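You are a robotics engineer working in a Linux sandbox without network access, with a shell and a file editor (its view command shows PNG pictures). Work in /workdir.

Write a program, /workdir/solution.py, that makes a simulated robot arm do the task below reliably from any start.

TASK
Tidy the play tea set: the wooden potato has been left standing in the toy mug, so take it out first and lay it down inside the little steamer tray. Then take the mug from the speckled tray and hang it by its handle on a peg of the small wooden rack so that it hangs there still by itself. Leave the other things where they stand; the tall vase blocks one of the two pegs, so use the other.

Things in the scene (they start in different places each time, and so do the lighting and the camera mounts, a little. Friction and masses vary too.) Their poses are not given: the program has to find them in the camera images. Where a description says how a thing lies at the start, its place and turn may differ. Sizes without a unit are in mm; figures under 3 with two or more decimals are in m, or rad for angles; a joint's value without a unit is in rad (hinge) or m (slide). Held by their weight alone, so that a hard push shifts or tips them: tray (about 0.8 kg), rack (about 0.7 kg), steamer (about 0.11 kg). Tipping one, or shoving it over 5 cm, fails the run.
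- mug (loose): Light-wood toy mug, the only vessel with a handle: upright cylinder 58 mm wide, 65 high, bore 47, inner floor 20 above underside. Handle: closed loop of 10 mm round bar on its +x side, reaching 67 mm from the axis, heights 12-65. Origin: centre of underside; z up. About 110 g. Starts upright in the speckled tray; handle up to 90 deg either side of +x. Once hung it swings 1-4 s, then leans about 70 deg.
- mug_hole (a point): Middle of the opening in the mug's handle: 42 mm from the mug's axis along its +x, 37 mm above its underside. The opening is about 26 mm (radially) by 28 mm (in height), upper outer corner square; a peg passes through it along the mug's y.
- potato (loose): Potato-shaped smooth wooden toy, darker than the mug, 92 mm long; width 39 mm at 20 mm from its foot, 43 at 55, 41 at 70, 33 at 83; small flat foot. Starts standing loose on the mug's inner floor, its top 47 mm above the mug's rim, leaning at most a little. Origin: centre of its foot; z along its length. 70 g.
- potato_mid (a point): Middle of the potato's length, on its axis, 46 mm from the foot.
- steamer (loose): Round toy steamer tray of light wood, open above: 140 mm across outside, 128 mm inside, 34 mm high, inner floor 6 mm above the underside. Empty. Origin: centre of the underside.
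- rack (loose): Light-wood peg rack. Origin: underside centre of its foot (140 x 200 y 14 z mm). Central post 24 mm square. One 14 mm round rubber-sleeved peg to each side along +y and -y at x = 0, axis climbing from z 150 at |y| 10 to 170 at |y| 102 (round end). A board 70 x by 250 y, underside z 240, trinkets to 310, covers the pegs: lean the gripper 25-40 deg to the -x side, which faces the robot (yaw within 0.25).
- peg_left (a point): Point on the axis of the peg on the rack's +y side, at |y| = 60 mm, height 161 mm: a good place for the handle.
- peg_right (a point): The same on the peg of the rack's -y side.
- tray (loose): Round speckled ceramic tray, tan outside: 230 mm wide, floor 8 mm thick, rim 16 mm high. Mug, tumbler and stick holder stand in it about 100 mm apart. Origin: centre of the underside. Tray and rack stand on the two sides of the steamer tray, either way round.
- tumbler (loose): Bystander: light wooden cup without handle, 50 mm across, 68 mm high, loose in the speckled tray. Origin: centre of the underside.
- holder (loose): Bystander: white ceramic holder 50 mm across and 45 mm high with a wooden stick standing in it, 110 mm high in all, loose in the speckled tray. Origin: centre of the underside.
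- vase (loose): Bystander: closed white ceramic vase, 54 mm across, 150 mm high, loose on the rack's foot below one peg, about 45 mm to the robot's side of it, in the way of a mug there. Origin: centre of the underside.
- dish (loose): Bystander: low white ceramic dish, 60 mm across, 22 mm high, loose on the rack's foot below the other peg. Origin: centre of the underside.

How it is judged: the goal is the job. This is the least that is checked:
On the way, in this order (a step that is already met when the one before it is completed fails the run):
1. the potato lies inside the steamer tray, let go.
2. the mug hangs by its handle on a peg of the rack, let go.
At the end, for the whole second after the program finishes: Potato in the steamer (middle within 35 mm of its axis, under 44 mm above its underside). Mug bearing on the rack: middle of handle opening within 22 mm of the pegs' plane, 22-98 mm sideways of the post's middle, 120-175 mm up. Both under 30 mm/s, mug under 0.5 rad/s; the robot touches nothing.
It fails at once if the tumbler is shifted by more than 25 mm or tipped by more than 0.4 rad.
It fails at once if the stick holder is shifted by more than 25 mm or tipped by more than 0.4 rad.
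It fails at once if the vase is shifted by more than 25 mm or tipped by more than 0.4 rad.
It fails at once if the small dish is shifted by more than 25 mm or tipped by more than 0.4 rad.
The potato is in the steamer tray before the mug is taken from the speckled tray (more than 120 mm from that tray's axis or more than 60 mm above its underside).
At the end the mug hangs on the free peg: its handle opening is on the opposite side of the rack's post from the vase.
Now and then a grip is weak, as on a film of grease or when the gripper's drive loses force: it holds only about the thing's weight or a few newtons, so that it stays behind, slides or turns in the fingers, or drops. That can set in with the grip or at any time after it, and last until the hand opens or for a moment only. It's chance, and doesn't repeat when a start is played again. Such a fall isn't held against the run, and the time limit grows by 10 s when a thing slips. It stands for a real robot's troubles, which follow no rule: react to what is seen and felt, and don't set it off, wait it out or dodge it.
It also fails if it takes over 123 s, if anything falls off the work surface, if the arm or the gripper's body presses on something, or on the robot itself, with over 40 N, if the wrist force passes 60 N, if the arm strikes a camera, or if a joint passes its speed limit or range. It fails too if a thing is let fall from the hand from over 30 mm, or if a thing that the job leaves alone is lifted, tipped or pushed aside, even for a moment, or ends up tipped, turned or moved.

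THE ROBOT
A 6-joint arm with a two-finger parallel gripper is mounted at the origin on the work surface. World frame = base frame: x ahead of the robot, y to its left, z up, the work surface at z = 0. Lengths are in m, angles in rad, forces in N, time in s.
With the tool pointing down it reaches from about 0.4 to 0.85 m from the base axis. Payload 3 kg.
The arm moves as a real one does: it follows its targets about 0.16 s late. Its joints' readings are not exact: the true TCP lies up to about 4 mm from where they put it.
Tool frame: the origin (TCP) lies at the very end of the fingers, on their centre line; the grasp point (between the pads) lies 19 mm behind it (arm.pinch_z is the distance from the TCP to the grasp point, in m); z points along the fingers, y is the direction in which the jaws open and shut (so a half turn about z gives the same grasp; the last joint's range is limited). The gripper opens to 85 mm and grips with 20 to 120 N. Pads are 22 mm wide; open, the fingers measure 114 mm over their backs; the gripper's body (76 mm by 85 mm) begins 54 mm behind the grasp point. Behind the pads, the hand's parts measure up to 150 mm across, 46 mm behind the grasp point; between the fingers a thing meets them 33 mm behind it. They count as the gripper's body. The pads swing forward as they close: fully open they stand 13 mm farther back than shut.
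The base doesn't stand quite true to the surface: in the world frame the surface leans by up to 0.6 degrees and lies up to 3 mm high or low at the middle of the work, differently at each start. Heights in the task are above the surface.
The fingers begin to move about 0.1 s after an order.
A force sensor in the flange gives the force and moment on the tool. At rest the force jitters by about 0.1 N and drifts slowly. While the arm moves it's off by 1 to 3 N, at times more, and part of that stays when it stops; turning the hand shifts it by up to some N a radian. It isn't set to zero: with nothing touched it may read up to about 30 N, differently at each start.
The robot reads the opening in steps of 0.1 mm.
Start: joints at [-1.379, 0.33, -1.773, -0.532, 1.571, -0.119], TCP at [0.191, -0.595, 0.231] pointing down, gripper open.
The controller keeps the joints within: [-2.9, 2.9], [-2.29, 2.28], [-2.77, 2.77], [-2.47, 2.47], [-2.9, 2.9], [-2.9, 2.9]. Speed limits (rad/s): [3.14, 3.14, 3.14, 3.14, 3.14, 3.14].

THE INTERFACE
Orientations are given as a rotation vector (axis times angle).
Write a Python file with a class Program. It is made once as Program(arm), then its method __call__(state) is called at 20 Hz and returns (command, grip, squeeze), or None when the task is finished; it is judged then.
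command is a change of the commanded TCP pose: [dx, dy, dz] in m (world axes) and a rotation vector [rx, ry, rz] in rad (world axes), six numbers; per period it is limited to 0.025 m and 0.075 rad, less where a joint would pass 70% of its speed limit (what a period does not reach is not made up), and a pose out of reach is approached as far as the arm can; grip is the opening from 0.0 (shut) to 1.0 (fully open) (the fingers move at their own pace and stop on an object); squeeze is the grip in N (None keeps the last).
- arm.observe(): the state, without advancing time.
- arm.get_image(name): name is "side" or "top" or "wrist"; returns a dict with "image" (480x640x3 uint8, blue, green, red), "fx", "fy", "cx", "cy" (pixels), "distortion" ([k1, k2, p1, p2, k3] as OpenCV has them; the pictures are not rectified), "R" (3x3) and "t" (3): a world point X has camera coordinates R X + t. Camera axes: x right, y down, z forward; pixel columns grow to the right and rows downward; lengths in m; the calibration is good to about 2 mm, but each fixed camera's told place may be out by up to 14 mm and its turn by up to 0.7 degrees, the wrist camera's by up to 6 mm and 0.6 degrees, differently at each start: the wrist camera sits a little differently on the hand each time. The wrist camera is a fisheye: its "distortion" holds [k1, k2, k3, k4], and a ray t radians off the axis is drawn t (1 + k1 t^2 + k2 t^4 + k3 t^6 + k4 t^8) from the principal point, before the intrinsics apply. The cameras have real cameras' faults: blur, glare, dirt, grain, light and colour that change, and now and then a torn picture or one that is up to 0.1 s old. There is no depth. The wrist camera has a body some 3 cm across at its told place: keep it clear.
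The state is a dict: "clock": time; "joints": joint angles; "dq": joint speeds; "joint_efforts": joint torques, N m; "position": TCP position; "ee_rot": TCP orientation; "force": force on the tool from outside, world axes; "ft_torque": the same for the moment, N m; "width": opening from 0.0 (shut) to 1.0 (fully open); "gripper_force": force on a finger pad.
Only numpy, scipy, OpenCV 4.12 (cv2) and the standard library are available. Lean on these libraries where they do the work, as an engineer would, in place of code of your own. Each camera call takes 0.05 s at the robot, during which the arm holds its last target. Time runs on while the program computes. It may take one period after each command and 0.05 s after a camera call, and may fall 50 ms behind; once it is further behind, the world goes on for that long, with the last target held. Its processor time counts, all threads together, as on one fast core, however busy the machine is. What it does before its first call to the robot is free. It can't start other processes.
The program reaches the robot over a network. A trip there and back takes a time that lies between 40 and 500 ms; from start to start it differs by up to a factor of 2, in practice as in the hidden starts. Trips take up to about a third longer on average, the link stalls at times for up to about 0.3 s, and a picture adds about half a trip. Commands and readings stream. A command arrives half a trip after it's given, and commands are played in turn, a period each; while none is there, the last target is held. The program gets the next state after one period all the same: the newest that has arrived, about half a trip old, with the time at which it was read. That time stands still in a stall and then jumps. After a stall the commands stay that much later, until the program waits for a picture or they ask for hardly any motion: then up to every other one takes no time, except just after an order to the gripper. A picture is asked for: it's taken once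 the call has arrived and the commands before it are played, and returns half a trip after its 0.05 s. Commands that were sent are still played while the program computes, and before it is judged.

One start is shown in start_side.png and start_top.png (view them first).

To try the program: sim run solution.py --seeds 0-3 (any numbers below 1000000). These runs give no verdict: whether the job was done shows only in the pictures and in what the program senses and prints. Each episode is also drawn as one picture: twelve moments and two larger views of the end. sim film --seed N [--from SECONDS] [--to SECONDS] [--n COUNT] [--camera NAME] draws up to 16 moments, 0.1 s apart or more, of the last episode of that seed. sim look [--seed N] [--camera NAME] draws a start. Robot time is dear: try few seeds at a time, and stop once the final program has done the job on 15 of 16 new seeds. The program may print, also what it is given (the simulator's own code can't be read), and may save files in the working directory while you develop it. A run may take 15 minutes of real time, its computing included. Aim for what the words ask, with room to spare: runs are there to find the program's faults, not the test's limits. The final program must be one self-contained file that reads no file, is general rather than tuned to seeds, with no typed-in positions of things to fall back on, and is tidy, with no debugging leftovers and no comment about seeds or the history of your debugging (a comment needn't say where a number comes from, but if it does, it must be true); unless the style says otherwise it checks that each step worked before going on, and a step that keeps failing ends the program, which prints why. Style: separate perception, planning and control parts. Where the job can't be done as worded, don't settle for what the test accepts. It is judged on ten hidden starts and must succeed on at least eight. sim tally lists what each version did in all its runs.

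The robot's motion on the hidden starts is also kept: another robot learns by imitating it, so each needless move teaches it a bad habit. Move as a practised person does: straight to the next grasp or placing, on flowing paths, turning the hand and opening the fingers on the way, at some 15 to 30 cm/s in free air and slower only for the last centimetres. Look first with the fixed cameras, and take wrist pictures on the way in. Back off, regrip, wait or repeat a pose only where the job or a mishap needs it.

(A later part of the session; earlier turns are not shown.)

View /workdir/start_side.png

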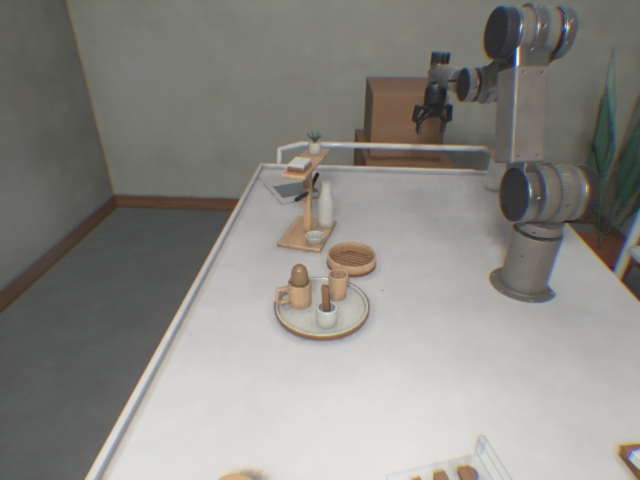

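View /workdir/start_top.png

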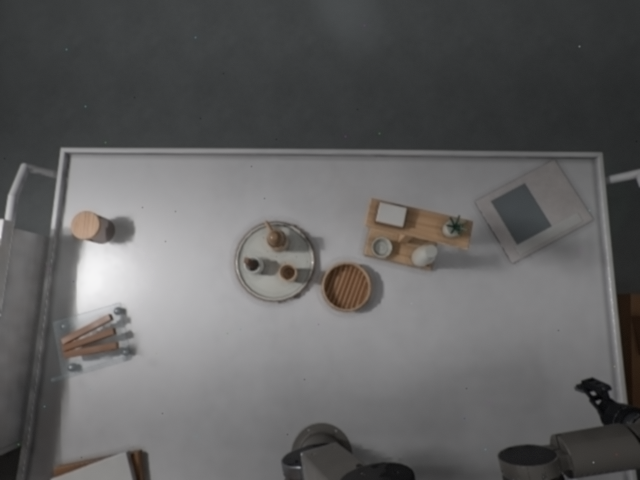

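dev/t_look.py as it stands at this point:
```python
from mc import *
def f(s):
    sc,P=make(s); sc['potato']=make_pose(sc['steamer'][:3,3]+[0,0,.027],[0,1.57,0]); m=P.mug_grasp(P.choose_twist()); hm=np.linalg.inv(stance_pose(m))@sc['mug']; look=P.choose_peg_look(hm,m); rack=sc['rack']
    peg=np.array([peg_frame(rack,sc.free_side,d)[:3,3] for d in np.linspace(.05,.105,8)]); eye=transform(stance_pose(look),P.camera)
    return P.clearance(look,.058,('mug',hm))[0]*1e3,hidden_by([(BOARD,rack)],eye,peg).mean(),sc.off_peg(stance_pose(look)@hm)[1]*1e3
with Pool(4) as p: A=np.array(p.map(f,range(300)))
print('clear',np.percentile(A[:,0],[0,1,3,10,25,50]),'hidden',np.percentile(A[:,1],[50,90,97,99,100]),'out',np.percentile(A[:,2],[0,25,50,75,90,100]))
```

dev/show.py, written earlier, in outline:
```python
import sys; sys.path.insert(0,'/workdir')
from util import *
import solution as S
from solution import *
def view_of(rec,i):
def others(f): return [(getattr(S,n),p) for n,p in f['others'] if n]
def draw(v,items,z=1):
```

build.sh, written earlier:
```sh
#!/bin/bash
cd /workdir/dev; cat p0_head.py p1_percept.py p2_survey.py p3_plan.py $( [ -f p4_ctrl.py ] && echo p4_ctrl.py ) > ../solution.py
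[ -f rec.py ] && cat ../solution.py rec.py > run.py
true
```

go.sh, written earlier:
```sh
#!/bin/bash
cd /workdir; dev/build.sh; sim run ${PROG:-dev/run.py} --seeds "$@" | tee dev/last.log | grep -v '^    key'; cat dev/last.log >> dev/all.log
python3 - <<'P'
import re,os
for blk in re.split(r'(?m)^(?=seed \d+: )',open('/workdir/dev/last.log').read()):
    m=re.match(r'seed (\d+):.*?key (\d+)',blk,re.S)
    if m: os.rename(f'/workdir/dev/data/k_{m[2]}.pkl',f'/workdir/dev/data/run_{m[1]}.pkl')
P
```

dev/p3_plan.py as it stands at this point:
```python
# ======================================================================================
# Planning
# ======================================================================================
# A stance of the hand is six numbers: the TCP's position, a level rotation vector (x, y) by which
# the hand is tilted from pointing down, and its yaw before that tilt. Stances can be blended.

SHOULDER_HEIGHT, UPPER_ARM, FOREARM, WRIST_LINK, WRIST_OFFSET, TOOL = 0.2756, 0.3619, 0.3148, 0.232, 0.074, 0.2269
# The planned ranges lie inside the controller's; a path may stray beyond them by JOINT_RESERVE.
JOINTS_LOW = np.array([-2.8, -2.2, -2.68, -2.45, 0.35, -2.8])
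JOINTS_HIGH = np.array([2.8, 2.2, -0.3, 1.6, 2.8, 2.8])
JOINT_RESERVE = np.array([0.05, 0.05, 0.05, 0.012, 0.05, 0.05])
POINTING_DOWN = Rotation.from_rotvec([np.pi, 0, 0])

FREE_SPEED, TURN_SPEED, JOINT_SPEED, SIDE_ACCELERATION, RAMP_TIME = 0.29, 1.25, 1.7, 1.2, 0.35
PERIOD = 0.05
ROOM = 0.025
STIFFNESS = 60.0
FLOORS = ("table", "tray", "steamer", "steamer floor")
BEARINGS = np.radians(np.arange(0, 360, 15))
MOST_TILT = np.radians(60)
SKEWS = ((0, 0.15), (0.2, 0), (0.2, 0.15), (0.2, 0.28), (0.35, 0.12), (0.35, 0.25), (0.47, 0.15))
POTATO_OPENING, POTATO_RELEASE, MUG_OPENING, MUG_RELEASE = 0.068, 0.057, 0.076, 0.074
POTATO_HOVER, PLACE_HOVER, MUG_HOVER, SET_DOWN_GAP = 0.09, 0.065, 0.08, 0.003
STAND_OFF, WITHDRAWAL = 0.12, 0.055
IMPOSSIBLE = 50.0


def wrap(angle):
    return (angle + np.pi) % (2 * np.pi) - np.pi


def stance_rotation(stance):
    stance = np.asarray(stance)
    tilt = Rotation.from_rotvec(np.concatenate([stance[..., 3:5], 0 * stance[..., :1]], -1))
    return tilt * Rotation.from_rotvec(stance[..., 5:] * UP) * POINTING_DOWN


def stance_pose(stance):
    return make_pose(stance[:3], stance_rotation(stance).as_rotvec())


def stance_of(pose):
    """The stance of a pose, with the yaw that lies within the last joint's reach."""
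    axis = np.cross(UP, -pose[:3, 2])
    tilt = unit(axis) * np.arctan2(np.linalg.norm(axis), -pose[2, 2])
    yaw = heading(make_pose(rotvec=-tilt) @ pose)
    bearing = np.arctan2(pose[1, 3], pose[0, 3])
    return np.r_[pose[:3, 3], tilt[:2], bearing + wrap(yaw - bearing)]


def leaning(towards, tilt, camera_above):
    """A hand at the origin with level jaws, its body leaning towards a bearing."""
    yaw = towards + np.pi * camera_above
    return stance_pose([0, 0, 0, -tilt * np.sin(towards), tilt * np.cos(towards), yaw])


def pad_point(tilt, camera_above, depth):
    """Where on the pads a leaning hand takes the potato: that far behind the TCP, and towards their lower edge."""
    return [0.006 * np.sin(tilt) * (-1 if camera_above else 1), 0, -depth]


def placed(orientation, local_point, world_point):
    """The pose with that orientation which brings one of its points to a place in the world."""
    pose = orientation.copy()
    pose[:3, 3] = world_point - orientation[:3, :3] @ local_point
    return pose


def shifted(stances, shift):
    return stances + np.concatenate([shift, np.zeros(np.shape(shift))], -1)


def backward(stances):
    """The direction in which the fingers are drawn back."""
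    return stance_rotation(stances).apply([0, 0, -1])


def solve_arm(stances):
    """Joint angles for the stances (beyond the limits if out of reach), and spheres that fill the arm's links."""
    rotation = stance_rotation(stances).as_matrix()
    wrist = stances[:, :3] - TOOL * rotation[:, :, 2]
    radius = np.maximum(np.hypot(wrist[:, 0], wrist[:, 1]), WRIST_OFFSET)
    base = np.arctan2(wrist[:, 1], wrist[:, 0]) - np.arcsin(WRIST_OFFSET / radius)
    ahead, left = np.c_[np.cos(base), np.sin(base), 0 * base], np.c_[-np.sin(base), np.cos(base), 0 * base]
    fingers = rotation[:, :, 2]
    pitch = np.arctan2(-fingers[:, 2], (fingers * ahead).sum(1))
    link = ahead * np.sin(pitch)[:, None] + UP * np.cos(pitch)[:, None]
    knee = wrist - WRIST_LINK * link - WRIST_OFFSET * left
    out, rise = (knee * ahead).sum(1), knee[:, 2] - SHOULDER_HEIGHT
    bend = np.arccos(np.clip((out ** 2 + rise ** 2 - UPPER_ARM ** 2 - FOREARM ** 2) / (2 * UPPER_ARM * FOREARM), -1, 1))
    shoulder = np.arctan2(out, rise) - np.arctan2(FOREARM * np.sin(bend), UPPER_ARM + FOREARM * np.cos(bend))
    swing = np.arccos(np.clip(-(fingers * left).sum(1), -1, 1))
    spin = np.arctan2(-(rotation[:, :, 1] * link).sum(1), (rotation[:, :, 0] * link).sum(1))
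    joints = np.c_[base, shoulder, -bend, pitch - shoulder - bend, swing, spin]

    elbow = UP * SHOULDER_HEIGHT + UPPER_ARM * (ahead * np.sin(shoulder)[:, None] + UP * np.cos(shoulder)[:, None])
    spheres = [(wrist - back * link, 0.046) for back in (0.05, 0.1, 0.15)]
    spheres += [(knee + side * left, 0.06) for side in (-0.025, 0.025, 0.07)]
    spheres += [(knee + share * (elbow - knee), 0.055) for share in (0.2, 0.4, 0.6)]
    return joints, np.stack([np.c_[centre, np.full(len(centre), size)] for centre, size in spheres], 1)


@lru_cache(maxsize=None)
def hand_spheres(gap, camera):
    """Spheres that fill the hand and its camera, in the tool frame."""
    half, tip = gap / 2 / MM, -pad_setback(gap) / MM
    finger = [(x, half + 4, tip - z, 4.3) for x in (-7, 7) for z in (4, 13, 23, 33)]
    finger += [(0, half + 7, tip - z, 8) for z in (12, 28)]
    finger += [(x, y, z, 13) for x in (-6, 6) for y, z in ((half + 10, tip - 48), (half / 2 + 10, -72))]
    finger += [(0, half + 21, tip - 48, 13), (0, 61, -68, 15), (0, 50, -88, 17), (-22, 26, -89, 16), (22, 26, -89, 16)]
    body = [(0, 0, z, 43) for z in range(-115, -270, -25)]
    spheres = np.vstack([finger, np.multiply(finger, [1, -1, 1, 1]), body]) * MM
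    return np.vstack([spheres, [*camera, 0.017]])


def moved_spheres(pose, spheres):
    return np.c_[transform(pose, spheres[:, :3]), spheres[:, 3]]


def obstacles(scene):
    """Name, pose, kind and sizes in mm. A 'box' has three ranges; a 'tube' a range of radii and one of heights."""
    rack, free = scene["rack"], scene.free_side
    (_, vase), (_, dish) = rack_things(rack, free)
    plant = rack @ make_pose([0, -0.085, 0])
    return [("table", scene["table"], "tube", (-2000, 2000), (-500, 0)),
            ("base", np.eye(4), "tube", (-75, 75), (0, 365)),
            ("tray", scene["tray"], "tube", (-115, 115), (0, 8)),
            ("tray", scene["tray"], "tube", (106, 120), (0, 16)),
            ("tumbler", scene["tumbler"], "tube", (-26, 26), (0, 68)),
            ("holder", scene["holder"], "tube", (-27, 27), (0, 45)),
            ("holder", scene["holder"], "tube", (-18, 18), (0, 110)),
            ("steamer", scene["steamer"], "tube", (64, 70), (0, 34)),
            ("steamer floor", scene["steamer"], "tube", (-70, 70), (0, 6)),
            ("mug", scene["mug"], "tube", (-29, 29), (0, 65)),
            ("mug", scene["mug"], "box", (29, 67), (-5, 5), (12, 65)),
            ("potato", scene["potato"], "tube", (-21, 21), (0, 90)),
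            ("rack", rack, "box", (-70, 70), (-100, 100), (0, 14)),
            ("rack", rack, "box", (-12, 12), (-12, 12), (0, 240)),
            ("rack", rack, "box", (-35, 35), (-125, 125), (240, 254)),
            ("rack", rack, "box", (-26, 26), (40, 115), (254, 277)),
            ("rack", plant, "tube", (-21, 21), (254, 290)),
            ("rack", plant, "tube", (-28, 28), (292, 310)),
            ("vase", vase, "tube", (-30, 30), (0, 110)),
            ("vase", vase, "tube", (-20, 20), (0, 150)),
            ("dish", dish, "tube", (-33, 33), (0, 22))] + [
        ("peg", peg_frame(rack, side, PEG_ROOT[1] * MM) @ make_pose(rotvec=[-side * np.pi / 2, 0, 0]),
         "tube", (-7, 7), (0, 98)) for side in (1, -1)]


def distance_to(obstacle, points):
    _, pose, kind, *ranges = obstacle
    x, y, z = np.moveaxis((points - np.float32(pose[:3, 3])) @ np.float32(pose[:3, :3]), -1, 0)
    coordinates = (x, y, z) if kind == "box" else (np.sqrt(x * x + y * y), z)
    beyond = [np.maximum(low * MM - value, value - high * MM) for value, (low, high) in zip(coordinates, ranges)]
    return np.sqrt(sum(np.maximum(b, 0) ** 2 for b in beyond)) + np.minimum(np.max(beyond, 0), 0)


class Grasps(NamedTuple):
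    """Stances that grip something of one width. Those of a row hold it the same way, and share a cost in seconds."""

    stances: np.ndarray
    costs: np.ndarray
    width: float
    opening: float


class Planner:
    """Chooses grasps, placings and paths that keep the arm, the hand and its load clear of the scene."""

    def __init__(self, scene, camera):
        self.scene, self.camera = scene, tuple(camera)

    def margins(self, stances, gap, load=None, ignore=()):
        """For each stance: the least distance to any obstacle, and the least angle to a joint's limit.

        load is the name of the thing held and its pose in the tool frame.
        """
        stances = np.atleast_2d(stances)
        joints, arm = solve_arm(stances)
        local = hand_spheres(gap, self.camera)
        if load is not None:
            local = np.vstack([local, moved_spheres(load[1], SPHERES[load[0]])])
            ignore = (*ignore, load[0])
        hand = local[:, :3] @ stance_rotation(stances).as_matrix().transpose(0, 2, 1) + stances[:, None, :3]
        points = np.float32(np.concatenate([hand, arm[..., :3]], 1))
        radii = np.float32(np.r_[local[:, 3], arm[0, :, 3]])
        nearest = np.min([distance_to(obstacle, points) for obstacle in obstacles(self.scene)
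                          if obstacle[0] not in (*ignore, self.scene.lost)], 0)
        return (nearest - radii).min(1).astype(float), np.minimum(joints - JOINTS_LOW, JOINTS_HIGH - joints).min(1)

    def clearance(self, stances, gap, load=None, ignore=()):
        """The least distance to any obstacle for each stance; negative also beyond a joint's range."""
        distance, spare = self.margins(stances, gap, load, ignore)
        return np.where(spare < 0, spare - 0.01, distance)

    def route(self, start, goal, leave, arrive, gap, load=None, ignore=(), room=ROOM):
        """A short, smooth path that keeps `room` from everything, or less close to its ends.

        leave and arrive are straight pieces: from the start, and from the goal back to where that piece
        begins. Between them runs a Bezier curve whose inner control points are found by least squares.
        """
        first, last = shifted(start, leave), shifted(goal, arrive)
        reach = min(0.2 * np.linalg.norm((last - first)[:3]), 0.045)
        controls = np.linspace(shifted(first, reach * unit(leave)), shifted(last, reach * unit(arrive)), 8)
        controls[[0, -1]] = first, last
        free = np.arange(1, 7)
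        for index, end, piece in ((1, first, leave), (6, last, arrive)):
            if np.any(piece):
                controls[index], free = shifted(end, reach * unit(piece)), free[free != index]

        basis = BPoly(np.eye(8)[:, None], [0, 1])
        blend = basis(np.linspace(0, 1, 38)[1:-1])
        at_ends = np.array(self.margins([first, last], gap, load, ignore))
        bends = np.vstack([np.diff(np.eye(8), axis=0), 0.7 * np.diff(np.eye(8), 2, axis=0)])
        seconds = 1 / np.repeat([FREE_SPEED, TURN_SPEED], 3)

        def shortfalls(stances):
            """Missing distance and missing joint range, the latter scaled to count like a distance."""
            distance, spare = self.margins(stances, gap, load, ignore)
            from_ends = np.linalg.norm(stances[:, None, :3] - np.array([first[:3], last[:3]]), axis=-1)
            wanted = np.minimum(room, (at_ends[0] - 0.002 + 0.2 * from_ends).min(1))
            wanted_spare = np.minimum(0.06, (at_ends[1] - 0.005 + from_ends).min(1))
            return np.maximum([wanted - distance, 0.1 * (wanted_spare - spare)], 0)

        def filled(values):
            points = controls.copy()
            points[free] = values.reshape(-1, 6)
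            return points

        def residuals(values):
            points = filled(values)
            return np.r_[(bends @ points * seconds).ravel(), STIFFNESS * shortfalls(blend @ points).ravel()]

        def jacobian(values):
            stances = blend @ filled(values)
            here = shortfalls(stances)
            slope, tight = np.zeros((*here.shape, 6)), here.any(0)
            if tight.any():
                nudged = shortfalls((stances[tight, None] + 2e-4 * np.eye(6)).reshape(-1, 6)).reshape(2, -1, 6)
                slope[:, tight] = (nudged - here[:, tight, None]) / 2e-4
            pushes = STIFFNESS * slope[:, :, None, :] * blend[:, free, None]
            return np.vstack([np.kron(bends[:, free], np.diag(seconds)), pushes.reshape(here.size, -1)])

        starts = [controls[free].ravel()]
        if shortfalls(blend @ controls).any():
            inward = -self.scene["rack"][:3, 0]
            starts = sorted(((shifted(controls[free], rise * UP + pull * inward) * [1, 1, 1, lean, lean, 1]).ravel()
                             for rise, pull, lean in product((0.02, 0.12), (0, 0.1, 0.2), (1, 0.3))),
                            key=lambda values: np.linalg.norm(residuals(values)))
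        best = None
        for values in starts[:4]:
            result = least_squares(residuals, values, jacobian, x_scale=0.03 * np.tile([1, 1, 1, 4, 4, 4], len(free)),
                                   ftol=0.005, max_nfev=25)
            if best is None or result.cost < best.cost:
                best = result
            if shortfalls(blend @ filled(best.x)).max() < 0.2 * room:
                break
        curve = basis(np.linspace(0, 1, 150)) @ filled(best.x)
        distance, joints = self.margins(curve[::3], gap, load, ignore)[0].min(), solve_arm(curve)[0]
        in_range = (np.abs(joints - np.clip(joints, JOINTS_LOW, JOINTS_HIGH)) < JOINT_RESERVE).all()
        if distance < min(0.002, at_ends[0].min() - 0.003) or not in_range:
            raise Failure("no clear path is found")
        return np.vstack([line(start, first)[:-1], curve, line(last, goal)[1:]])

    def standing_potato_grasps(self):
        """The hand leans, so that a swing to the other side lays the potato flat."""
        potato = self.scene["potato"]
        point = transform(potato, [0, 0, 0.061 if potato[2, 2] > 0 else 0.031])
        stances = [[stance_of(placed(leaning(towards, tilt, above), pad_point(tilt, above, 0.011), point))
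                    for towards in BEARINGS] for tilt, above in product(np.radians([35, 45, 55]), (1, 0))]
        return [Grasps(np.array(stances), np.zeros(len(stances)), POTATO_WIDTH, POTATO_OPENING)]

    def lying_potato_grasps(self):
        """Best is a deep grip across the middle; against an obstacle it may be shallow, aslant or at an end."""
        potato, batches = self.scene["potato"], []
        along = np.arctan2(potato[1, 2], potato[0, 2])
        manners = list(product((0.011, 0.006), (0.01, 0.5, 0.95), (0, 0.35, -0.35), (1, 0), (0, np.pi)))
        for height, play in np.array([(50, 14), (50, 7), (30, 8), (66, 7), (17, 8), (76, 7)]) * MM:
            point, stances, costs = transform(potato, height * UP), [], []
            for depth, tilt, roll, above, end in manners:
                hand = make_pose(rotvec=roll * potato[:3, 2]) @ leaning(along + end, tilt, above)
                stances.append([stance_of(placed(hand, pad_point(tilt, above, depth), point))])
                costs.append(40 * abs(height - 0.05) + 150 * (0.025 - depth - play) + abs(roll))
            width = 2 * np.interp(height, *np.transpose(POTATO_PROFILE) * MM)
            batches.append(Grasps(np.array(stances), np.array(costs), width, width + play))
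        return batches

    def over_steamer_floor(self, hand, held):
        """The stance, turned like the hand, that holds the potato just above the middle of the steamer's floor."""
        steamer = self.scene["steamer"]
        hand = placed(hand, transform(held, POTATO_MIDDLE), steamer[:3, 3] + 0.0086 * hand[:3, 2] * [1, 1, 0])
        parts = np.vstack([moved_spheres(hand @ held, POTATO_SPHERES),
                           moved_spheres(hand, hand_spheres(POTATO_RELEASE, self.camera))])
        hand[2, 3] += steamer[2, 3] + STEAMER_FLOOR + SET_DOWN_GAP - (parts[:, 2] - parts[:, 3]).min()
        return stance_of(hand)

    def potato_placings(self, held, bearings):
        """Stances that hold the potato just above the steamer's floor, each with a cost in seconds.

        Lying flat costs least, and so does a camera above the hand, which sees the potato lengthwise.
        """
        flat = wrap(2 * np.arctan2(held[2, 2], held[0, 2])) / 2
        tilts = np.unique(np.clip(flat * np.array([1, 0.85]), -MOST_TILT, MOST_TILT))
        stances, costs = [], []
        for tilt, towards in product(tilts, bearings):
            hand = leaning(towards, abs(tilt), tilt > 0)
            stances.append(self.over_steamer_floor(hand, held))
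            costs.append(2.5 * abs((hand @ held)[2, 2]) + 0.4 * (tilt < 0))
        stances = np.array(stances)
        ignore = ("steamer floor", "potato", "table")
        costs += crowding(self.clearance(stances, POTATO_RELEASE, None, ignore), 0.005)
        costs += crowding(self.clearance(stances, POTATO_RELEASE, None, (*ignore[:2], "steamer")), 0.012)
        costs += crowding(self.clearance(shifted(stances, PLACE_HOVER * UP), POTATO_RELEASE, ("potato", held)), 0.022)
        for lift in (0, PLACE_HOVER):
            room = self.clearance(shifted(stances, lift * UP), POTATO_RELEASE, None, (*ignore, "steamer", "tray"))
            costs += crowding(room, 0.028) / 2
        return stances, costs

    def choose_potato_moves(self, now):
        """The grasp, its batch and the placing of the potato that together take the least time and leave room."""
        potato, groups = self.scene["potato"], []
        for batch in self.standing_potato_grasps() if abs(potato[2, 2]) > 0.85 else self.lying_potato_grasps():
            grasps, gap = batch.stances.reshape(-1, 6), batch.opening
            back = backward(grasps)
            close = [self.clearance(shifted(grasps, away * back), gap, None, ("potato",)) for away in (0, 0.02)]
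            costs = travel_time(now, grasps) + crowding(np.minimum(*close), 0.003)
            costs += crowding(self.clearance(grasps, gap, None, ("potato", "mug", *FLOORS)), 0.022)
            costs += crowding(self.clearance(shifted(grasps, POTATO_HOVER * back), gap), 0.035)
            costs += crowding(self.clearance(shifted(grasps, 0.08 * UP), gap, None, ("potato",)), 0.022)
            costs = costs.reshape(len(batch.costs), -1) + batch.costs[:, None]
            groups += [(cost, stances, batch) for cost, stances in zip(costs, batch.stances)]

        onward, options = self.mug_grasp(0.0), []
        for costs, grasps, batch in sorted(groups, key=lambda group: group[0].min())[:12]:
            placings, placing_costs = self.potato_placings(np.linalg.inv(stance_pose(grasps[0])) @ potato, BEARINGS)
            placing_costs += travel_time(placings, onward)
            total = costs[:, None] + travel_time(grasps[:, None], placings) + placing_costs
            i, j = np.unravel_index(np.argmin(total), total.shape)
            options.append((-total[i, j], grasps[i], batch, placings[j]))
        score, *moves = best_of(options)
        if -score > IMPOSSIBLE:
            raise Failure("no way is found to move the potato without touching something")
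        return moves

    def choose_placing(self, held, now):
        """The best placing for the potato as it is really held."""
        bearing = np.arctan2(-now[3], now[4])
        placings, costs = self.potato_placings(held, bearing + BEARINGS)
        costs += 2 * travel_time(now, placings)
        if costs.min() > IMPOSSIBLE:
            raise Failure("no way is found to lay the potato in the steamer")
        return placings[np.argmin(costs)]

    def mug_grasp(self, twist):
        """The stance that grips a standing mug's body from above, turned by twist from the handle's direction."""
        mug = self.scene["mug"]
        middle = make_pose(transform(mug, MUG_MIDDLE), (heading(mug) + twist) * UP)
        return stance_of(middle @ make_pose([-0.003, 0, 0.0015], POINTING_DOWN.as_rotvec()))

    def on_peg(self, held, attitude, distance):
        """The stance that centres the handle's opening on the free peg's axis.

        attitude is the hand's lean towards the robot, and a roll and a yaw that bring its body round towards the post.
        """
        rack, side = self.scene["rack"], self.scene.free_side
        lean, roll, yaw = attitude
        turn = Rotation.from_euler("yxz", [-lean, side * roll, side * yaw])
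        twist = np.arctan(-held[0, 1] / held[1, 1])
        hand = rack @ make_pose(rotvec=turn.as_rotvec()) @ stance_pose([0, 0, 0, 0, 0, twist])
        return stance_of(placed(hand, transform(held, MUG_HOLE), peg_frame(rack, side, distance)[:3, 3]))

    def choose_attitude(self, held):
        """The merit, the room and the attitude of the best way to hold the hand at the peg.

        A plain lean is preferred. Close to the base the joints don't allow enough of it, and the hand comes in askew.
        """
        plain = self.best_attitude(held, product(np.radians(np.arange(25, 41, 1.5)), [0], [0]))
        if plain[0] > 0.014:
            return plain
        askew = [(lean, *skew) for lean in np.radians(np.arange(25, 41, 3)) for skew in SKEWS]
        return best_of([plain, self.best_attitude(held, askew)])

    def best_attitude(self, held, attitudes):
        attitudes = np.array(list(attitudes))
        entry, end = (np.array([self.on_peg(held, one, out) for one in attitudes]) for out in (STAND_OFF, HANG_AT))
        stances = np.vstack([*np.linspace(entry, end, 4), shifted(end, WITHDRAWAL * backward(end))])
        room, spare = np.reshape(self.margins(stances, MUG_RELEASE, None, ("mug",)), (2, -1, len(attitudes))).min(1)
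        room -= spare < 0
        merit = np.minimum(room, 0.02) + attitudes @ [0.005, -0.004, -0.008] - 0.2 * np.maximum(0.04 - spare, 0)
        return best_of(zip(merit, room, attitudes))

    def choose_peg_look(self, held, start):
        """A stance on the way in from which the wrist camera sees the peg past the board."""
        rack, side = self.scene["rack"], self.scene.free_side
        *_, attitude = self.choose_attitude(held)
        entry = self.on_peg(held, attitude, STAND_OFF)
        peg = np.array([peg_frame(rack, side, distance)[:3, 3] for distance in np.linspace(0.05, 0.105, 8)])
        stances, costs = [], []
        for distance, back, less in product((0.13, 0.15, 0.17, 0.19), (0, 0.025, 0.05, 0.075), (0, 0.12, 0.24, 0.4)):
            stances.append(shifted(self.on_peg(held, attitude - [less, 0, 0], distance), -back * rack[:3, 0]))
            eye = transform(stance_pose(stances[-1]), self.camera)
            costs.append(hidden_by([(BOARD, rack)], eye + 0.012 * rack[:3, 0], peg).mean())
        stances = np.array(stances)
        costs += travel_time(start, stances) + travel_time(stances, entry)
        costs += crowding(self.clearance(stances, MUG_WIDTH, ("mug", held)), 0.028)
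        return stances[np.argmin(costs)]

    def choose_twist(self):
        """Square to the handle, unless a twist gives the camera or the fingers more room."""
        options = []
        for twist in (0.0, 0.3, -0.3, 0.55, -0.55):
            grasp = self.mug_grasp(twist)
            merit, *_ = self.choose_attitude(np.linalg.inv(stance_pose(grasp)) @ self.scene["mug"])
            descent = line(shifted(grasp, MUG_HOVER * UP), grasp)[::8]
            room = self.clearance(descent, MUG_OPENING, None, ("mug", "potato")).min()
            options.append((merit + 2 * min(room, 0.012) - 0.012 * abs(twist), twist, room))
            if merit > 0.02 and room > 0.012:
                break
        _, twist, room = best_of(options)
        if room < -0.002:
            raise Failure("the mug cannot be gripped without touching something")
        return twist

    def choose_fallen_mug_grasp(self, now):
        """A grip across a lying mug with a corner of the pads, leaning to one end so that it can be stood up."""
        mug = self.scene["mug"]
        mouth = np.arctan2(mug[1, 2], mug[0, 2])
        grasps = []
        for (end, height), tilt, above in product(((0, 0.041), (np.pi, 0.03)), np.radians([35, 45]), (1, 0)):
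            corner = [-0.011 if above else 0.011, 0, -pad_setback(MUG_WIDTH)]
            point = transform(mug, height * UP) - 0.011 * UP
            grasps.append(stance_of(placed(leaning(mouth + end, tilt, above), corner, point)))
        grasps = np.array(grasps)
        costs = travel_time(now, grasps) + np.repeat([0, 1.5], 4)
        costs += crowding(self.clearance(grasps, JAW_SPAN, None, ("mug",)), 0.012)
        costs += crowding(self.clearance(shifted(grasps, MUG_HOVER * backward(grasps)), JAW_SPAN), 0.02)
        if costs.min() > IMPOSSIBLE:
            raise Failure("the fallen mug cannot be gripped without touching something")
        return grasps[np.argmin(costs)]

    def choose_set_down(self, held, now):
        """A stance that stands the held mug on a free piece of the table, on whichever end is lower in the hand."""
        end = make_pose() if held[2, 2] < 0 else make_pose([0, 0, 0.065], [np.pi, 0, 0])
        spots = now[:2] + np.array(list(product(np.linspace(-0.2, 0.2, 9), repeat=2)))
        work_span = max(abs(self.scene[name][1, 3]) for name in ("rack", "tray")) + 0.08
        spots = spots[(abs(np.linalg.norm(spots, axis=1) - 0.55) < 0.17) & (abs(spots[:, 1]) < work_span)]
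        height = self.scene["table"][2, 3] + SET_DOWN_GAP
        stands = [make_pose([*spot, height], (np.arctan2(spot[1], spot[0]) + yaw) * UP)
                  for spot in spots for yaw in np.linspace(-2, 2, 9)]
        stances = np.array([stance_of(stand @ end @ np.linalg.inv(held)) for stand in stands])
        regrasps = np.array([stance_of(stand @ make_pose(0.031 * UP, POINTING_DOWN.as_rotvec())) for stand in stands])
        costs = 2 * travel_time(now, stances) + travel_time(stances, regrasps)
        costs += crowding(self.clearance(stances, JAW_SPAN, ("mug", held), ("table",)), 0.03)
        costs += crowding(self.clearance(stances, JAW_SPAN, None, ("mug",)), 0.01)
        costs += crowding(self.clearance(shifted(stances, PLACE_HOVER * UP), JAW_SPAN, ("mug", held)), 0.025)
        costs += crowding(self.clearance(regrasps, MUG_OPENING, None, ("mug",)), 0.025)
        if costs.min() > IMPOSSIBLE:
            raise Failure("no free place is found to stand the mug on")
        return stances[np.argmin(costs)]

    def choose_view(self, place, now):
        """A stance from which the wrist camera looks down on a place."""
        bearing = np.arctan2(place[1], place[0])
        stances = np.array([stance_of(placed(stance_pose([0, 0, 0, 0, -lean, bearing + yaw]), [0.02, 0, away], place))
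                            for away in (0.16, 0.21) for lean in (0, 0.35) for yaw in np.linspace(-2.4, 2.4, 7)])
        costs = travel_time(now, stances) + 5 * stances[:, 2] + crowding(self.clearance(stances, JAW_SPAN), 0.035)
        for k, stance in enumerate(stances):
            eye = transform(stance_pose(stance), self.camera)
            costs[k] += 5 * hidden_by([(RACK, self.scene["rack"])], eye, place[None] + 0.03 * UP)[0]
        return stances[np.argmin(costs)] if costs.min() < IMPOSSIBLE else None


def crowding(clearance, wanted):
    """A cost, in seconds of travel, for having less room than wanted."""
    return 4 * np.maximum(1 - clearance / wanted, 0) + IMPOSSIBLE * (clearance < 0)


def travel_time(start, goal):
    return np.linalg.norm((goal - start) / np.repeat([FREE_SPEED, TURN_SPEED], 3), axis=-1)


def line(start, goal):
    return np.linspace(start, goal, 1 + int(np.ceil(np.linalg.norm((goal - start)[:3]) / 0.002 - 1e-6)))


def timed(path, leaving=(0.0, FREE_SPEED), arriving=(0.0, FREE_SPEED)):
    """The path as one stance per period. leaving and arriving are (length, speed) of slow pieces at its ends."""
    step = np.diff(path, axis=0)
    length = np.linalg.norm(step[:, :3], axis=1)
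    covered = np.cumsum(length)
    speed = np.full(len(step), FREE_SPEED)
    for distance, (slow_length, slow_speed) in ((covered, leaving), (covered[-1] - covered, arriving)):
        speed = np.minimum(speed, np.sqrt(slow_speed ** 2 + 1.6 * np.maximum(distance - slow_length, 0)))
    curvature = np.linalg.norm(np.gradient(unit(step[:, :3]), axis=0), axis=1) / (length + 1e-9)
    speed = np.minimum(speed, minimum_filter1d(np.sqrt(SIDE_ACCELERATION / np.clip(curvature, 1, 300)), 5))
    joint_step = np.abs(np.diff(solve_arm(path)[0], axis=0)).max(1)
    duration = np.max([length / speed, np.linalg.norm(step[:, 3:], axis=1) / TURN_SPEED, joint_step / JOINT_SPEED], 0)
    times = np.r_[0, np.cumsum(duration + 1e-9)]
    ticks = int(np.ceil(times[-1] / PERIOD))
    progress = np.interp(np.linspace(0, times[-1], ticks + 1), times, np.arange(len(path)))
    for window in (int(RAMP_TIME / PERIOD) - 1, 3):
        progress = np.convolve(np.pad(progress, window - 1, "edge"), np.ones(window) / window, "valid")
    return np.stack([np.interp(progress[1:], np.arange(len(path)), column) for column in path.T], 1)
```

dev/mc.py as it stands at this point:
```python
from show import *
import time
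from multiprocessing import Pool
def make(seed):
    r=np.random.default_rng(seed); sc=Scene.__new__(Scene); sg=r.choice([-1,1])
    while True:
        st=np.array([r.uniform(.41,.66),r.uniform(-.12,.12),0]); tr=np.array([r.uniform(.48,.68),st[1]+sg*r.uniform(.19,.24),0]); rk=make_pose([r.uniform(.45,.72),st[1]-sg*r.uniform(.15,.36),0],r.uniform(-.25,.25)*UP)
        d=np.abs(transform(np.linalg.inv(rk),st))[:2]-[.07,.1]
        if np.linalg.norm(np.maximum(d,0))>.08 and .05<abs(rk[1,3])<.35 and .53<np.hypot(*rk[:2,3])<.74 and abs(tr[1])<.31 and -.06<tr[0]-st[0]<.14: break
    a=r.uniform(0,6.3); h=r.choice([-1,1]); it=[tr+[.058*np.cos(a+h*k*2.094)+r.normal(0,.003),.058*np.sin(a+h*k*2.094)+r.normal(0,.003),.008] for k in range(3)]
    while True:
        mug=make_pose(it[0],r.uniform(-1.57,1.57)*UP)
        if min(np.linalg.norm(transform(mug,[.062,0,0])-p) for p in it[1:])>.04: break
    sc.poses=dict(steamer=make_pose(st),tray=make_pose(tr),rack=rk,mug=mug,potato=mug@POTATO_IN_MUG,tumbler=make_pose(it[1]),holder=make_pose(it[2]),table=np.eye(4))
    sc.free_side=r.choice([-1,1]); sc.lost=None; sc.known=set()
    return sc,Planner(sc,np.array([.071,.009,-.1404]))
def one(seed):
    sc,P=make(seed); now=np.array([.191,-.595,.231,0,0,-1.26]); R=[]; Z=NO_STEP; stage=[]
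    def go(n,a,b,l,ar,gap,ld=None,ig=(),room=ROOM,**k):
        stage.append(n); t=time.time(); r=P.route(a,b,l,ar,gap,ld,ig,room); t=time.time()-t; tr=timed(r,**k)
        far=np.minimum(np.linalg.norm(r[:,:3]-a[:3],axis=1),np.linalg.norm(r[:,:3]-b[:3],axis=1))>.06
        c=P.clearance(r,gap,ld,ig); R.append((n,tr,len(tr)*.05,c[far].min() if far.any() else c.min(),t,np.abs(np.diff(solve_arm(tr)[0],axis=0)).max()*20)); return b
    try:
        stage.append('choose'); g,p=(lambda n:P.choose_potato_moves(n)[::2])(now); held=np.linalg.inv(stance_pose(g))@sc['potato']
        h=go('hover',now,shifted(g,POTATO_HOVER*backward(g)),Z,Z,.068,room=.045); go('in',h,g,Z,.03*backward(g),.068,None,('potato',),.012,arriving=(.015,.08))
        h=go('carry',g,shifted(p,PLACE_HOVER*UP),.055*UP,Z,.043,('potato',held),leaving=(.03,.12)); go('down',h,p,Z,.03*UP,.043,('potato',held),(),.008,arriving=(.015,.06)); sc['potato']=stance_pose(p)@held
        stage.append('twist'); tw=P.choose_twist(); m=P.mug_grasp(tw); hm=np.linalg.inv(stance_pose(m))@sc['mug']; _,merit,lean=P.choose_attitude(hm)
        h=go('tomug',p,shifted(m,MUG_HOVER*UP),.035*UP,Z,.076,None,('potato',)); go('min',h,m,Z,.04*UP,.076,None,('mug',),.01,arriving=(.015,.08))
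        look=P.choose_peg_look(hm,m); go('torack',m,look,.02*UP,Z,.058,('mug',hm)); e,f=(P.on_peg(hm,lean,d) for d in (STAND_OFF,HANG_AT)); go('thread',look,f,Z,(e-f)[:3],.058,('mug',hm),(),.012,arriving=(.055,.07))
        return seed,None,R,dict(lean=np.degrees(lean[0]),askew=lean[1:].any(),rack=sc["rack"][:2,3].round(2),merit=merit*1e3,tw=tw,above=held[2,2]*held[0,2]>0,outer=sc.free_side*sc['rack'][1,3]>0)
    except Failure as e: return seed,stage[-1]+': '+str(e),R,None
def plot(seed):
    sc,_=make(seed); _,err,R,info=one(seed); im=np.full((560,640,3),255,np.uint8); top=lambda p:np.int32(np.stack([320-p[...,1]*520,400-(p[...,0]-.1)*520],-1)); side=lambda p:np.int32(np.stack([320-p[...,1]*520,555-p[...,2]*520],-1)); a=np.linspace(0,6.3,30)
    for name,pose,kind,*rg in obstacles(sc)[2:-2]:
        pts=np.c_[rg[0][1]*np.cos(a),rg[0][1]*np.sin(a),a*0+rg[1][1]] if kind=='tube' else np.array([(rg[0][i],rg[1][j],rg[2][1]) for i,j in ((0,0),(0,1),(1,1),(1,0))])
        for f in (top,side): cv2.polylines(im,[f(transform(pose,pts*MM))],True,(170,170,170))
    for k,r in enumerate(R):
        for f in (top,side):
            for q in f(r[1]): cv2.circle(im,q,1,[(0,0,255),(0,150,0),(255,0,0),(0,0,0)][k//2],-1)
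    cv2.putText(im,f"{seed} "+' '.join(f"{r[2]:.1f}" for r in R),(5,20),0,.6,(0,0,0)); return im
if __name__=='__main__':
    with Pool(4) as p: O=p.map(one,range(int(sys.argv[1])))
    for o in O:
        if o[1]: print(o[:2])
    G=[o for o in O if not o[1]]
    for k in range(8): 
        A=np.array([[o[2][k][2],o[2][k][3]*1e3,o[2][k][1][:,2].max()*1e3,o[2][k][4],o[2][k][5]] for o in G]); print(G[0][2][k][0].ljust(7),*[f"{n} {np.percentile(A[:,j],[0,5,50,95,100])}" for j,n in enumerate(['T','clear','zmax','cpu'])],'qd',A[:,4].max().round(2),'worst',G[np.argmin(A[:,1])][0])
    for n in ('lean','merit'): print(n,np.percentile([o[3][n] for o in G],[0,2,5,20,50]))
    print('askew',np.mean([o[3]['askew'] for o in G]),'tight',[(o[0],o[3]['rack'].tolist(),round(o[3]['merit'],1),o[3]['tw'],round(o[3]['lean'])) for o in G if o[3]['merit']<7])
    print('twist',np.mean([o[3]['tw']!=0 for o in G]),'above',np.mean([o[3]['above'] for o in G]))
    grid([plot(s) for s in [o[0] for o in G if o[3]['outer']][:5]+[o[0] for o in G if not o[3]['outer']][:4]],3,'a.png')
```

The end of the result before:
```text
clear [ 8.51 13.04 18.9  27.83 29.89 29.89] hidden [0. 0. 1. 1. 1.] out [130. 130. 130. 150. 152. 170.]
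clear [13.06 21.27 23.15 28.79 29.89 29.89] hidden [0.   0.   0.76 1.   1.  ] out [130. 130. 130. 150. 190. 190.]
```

```bash
cd /workdir/dev; export OMP_NUM_THREADS=1 OPENBLAS_NUM_THREADS=1; python3 - <<'P'
s=open('p3_plan.py').read()
s=s.replace("for distance, back, less in product((0.13, 0.15, 0.17, 0.19), (0, 0.025, 0.05, 0.075), (0, 0.12, 0.24, 0.4))","for distance, back, share in product((0.13, 0.15, 0.17, 0.19), (0, 0.025, 0.05, 0.075), (1, 0.82, 0.64, 0.4))")
s=s.replace("attitude - [less, 0, 0]","share * attitude").replace("costs.append(hidden_by([(BOARD","costs.append(2 * hidden_by([(BOARD")
open('p3_plan.py','w').write(s)
P
./build.sh; python3 t_look.py; python3 mc.py 300 | tail -14 | cut -c1-140; awk 'length>120{print FILENAME":"FNR}' p?_*.py
cd ..; cat > dev/scan.py <<'P'
from show import *
import subprocess,re
ref=[load(f'run_{s}')['shots'][0][1] for s in range(2,23)]
R=Rotation.from_matrix([r['R'] for r in ref]).mean().as_matrix(); C=np.mean([-np.transpose(r['R'])@r['t'] for r in ref],0)
print('camera scatter',np.std([-np.transpose(r['R'])@r['t'] for r in ref],0))
for s in range(200,260):
    out=subprocess.run(['sim','look','--seed',str(s),'--camera','top'],capture_output=True,text=True,cwd='/workdir').stdout
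    v=View(dict(ref[0],image=cv2.imread(re.search(r'/\S+png',out)[0]),R=R,t=-R@C)); plan=Plan(v); sc,rk=find_rack(plan,np.clip(v.wood,0,.3))
    if np.hypot(*rk[:2,3])<.575: print(s,rk[:2,3],round(np.hypot(*rk[:2,3]),3),round(heading(rk),2),round(foot_vote(v,rk),2),flush=True)
P
cd dev; python3 scan.py
```

```text
clear [ 9.27 11.48 14.09 23.53 29.89 29.89] hidden [0.   0.25 0.75 1.   1.  ] out [130. 130. 150. 150. 190. 190.]
hover   T [1.55 1.85 3.2  3.9  4.1 ] clear [ 41.89  43.3   45.02  88.4  113.65] zmax [230.75 230.8  230.98 298.91 332.7 ] cpu [0.01 0.02 0.0
in      T [0.85 0.85 0.85 0.95 1.  ] clear [ 5.85 10.2  12.81 12.81 12.81] zmax [137.79 137.79 137.9  147.56 155.36] cpu [0.02 0.02 0.03 0.0
carry   T [2.   2.1  2.3  2.55 2.7 ] clear [13.03 13.25 13.96 14.36 14.52] zmax [157.87 162.78 171.16 191.85 199.18] cpu [0.02 0.02 0.03 0.1
down    T [0.85 0.85 0.85 0.85 0.9 ] clear [3. 3. 3. 3. 3.] zmax [82.68 82.68 82.68 85.99 88.02] cpu [0.02 0.02 0.03 0.03 0.22] qd 1.17 wors
tomug   T [1.1  1.2  1.45 1.7  2.5 ] clear [24.23 24.72 42.08 50.84 53.37] zmax [122.   122.   122.   138.11 145.65] cpu [0.02 0.02 0.03 0.1
min     T [0.85 0.85 0.85 0.85 0.85] clear [ 9.77 11.82 21.29 39.66 42.07] zmax [121.1 121.1 121.1 121.1 121.1] cpu [0.01 0.02 0.03 0.03 0.0
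torack  T [1.25 1.4  2.15 3.3  3.85] clear [12.71 21.59 24.34 48.38 52.52] zmax [144.86 145.02 169.2  257.3  369.3 ] cpu [0.02 0.03 0.14 0.2
thread  T [1.2  1.35 1.45 1.65 2.1 ] clear [-6.42  5.68  5.76  9.51 11.79] zmax [145.2  145.2  149.1  173.12 227.67] cpu [0.02 0.02 0.03 0.1
lean [25.   32.47 35.5  38.5  40.  ]
merit [-4.54  6.35 13.2  17.75 22.75]
askew 0.14666666666666667 tight [(10, [0.49, -0.22], np.float64(3.2), 0.0, 34), (218, [0.52, -0.12], np.float64(-4.5), 0.0, 28), (225, [0.52
twist 0.16333333333333333 above 0.7933333333333333
camera scatter [0.02 0.01 0.01]
202 [0.49 0.11] 0.5 0.07 -0.43
209 [ 0.46 -0.14] 0.481 -0.21 0.36
212 [ 0.46 -0.25] 0.525 0.14 -0.01
213 [ 0.45 -0.19] 0.494 -0.07 0.21
222 [ 0.5  -0.23] 0.549 0.14 -0.17
224 [ 0.48 -0.27] 0.554 -0.21 0.28
233 [ 0.5  -0.14] 0.522 -0.07 0.23
247 [0.5  0.28] 0.572 0.07 0.1
```

```bash
cd /workdir/dev; export OMP_NUM_THREADS=1 OPENBLAS_NUM_THREADS=1; python3 - <<'P'
s=open('p3_plan.py').read()
s=s.replace("for distance, back, share in product((0.13, 0.15, 0.17, 0.19), (0, 0.025, 0.05, 0.075), (1, 0.82, 0.64, 0.4))","for distance, back, less in product((0.13, 0.15, 0.17, 0.19), (0, 0.025, 0.05, 0.075), (0, 0.12, 0.24, 0.4))")
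s=s.replace("share * attitude","attitude - [less, 0, 0]").replace("costs.append(2 * hidden_by([(BOARD","costs.append(hidden_by([(BOARD")
open('p3_plan.py','w').write(s)
P
./build.sh; (cat run.py; cat <<'P'
def _run(self):
    sc = self.scene; tw = self.planner.choose_twist()
    held = np.linalg.inv(stance_pose(self.planner.mug_grasp(tw))) @ sc["mug"]
    print(sc["rack"][:2, 3].round(3), round(np.hypot(*sc["rack"][:2, 3]), 3), round(heading(sc["rack"]), 2), sc.free_side, tw, self.planner.choose_attitude(held))
    yield from self.robot.hold(1)
Task.run = _run
P
) > peek.py; PROG=dev/peek.py ./go.sh 202,209,212,213,233 | grep -v -e peaks -e printed -e drawn
```

```text
seed 202: ran (3.23 s, 0.53 s of it while the program computed)
    [0.0] [0.506 0.094] 0.515 0.09 -1 0.3 (np.float64(-0.010011503539855512), np.float64(-0.0028283018618822098), array([0.43633231, 0.47      , 0.15      ]))
seed 209: ran (3.83 s, 0.54 s of it while the program computed)
    [0.0] [ 0.462 -0.133] 0.481 -0.26 1 0.0 (np.float64(-1.0429337844164468), np.float64(-1.0157759301364422), array([0.43633231, 0.35      , 0.25      ]))
seed 212: ran (3.26 s, 0.53 s of it while the program computed)
    [0.0] [ 0.461 -0.238] 0.519 0.13 1 0.3 (np.float64(0.003688535051961679), np.float64(0.004063274711370468), array([0.54105207, 0.47      , 0.15      ]))
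seed 213: ran (3.95 s, 0.57 s of it while the program computed)
    [0.0] [ 0.46  -0.208] 0.505 -0.06 -1 -0.3 (np.float64(-9.373676564285605e-05), np.float64(0.0026416704058647156), array([0.48869219, 0.        , 0.        ]))
seed 233: ran (3.6 s, 0.5 s of it while the program computed)
    [0.0] [ 0.482 -0.143] 0.503 -0.03 -1 0.55 (np.float64(-0.010726373137794312), np.float64(-0.0050157345831394196), array([0.43633231, 0.        , 0.        ]))
5 run
```

```bash
cd /workdir/dev; export OMP_NUM_THREADS=1 OPENBLAS_NUM_THREADS=1; cat > spread.py <<'P'
from show import *
import glob,pickle
ref=[load(f'run_{s}')['shots'][0][1] for s in range(2,23)]
R=Rotation.from_matrix([r['R'] for r in ref]).mean().as_matrix(); C=np.mean([-np.transpose(r['R'])@r['t'] for r in ref],0); A=[]
for k in range(6,66):
    v=View(dict(ref[0],image=cv2.imread(f'/workdir/pics/look_{k}.png'),R=R,t=-R@C)); plan=Plan(v); w=np.clip(v.wood,0,.3)
    a,st=find_steamer(plan,w); b,rk=find_rack(plan,w); c,tr=find_tray(plan,st,rk); d=find_cups(plan,tr)[0]
    A.append([*st[:2,3],*tr[:2,3],*rk[:2,3],heading(rk),np.linalg.norm((tr-st)[:2,3]),np.linalg.norm((rk-st)[:2,3]),abs(tr[1,3]-st[1,3]),abs(rk[1,3]-st[1,3]),a,b,c,d])
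A=np.array(A); np.save('data/layouts.npy',A)
for n,c in zip('stx sty trx try rkx rky yaw tr-st rk-st dy_tr dy_rk s_st s_rk s_tr s_mug'.split(),A.T): print(n,np.percentile(c,[0,5,50,95,100]))
P
python3 spread.py
python3 - <<'P'
def sub(path, old, new):
    s=open(path).read(); assert s.count(old)==1,(path,old,s.count(old)); open(path,'w').write(s.replace(old,new))
l='p3_plan.py'
s=open(l).read(); a=s.index('    def choose_attitude('); b=s.index('    def choose_peg_look')
s=s[:a]+'''    def choose_attitude(self, held):
        """The merit, the room and the attitude of the best way to hold the hand at the peg.

        A plain lean towards the robot is preferred. With the rack close to the base the joints don't allow enough
        of it; the hand then comes in askew or, failing that, leans the other way from behind the rack.
        """
        options = []
        for step, skews, handicap, enough in ((1.5, [(0, 0)], 0, 0.014), (3, ASKEW, 0, 0.009), (5, FROM_BEHIND, 0.008, 0)):
            attitudes = np.array([(lean, *skew) for lean in np.radians(np.arange(25, 41, step)) for skew in skews])
            entry, end = (np.array([self.on_peg(held, one, out) for one in attitudes]) for out in (STAND_OFF, HANG_AT))
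            stances = np.vstack([*np.linspace(entry, end, 4), shifted(end, WITHDRAWAL * backward(end))])
            room, spare = np.reshape(self.margins(stances, MUG_RELEASE, None, ("mug",)), (2, -1, len(end))).min(1)
            room -= spare < 0
            merit = np.minimum(room, 0.02) - 0.2 * np.maximum(0.04 - spare, 0) - handicap
            options += zip(merit + np.abs(np.sin(attitudes)) @ [0.006, -0.004, -0.008], room, attitudes)
            if best_of(options)[0] > enough:
                break
        return best_of(options)

'''+s[b:]
open(l,'w').write(s)
sub(l,'SKEWS = ((0, 0.15)','ASKEW = ((0, 0.15)')
sub(l,'(0.47, 0.15))\n','(0.47, 0.15))\nFROM_BEHIND = [(-0.2, np.pi + yaw) for yaw in (-0.28, -0.14, 0, 0.14, 0.28)]\n')
sub(l,'''        entry = self.on_peg(held, attitude, STAND_OFF)
''','''        entry, ahead = self.on_peg(held, attitude, STAND_OFF), rack[:3, 0] * np.sign(np.cos(attitude[2]))
''')
sub(l,'-back * rack[:3, 0]))','-back * ahead))')
sub(l,'eye + 0.012 * rack[:3, 0]','eye + 0.012 * ahead')
sub(l,'product((0.02, 0.12), (0, 0.1, 0.2), (1, 0.3))','product((0.02, 0.12), (0, 0.1, 0.2, -0.1, -0.2), (1, 0.3))')
s=open('mc.py').read()
a=s.index('    while True:\n        st='); b=s.index('    a=r.uniform(0,6.3)')
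s=s[:a]+'''    while True:
        st=np.array([r.uniform(.39,.68),r.uniform(-.12,.12),0]); tr=np.array([r.uniform(.44,.72),st[1]+sg*r.uniform(.17,.25),0]); rk=make_pose([r.uniform(.44,.72) if seed%2 else r.uniform(.44,.54),st[1]-sg*r.uniform(.12,.36),0],r.uniform(-.25,.25)*UP)
        d=np.abs(transform(np.linalg.inv(rk),st))[:2]-[.07,.1]
        if np.linalg.norm(np.maximum(d,0))>.08 and .05<abs(rk[1,3])<.35 and .46<np.hypot(*rk[:2,3])<.75 and abs(tr[1])<.35 and .2<np.linalg.norm(tr-st)<.28 and np.hypot(*tr[:2])<.75: break
'''+s[b:]
s=s.replace('askew=lean[1:].any(),','askew=lean[1:].any(),behind=lean[2]>2,look=P.clearance(look,.058,("mug",hm))[0]*1e3,')
s=s.replace("    print('askew',","    print('behind',np.mean([o[3]['behind'] for o in G]),'T',np.percentile([o[2][6][2] for o in G if o[3]['behind']],[0,50,90,100]),'look',np.percentile([o[3]['look'] for o in G],[0,2,10]))\n    print('askew',")
s=s.replace("grid([plot(s) for s in [o[0] for o in G if o[3]['outer']][:5]+[o[0] for o in G if not o[3]['outer']][:4]]","G=[o for o in G if o[3]['behind']]; grid([plot(s) for s in [o[0] for o in G if o[3]['outer']][:5]+[o[0] for o in G if not o[3]['outer']][:4]]")
open('mc.py','w').write(s)
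P
./build.sh; python3 mc.py 300 | cut -c1-260
```

```text
stx [0.4  0.42 0.5  0.61 0.62]
sty [-0.12 -0.11  0.04  0.1   0.11]
trx [0.45 0.47 0.58 0.68 0.71]
try [-0.34 -0.32 -0.12  0.3   0.32]
rkx [0.45 0.48 0.57 0.66 0.92]
rky [-0.35 -0.3   0.11  0.32  0.35]
yaw [-0.21 -0.21  0.    0.21  0.28]
tr-st [0.18 0.21 0.23 0.25 0.27]
rk-st [0.19 0.21 0.26 0.39 0.56]
dy_tr [0.05 0.2  0.22 0.23 0.23]
dy_rk [0.06 0.16 0.24 0.36 0.38]
s_st [0.18 0.21 0.23 0.24 0.25]
s_rk [0.1  0.13 0.18 0.23 0.25]
s_tr [0.42 0.81 1.14 1.38 1.53]
s_mug [0.69 0.83 1.14 1.29 1.5 ]
hover   T [1.45 1.75 3.2  3.9  4.15] clear [ 40.05  42.98  44.76  88.99 101.1 ] zmax [230.73 230.79 230.96 309.69 353.06] cpu [0.01 0.01 0.1  0.17 0.26] qd 1.73 worst 19
in      T [0.85 0.85 0.85 0.95 1.  ] clear [ 4.77 10.23 12.81 12.81 12.81] zmax [137.79 137.79 137.89 147.58 155.29] cpu [0.02 0.02 0.02 0.03 0.15] qd 1.72 worst 41
carry   T [2.   2.1  2.25 2.6  2.8 ] clear [13.04 13.24 13.96 14.3  14.54] zmax [160.73 163.39 171.44 183.46 196.96] cpu [0.02 0.02 0.03 0.13 0.19] qd 1.77 worst 182
down    T [0.85 0.85 0.85 0.85 0.9 ] clear [3. 3. 3. 3. 3.] zmax [82.68 82.68 82.68 85.99 88.02] cpu [0.02 0.02 0.02 0.03 0.31] qd 1.18 worst 0
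tomug   T [1.15 1.2  1.45 1.7  2.15] clear [24.26 24.67 43.01 50.24 52.88] zmax [122.   122.   122.   137.9  141.42] cpu [0.02 0.02 0.03 0.13 0.27] qd 1.78 worst 139
min     T [0.85 0.85 0.85 0.85 0.85] clear [ 8.64 11.03 21.43 39.65 43.35] zmax [121.1 121.1 121.1 121.1 121.1] cpu [0.01 0.02 0.02 0.03 0.04] qd 1.28 worst 111
torack  T [1.2  1.45 2.58 3.55 4.4 ] clear [14.51 21.11 24.33 46.32 53.56] zmax [144.86 145.73 178.23 245.06 325.47] cpu [0.02 0.02 0.16 0.28 0.65] qd 1.75 worst 266
thread  T [1.2  1.35 1.45 1.85 2.4 ] clear [ 5.19  5.33  5.76 10.38 11.92] zmax [145.2  145.2  149.15 163.68 218.91] cpu [0.02 0.02 0.03 0.24 1.43] qd 1.87 worst 293
lean [25.  34.  35.5 37.  40. ]
merit [ 4.01 10.12 11.9  16.09 20.44]
behind 0.22333333333333333 T [1.5  2.9  3.67 4.4 ] look [ 9.33 17.82 28.11]
askew 0.3933333333333333 tight [(63, [0.49, 0.14], np.float64(4.0), 0.55, 40), (210, [0.45, 0.18], np.float64(5.4), 0.0, 25)]
twist 0.23 above 0.7533333333333333
```

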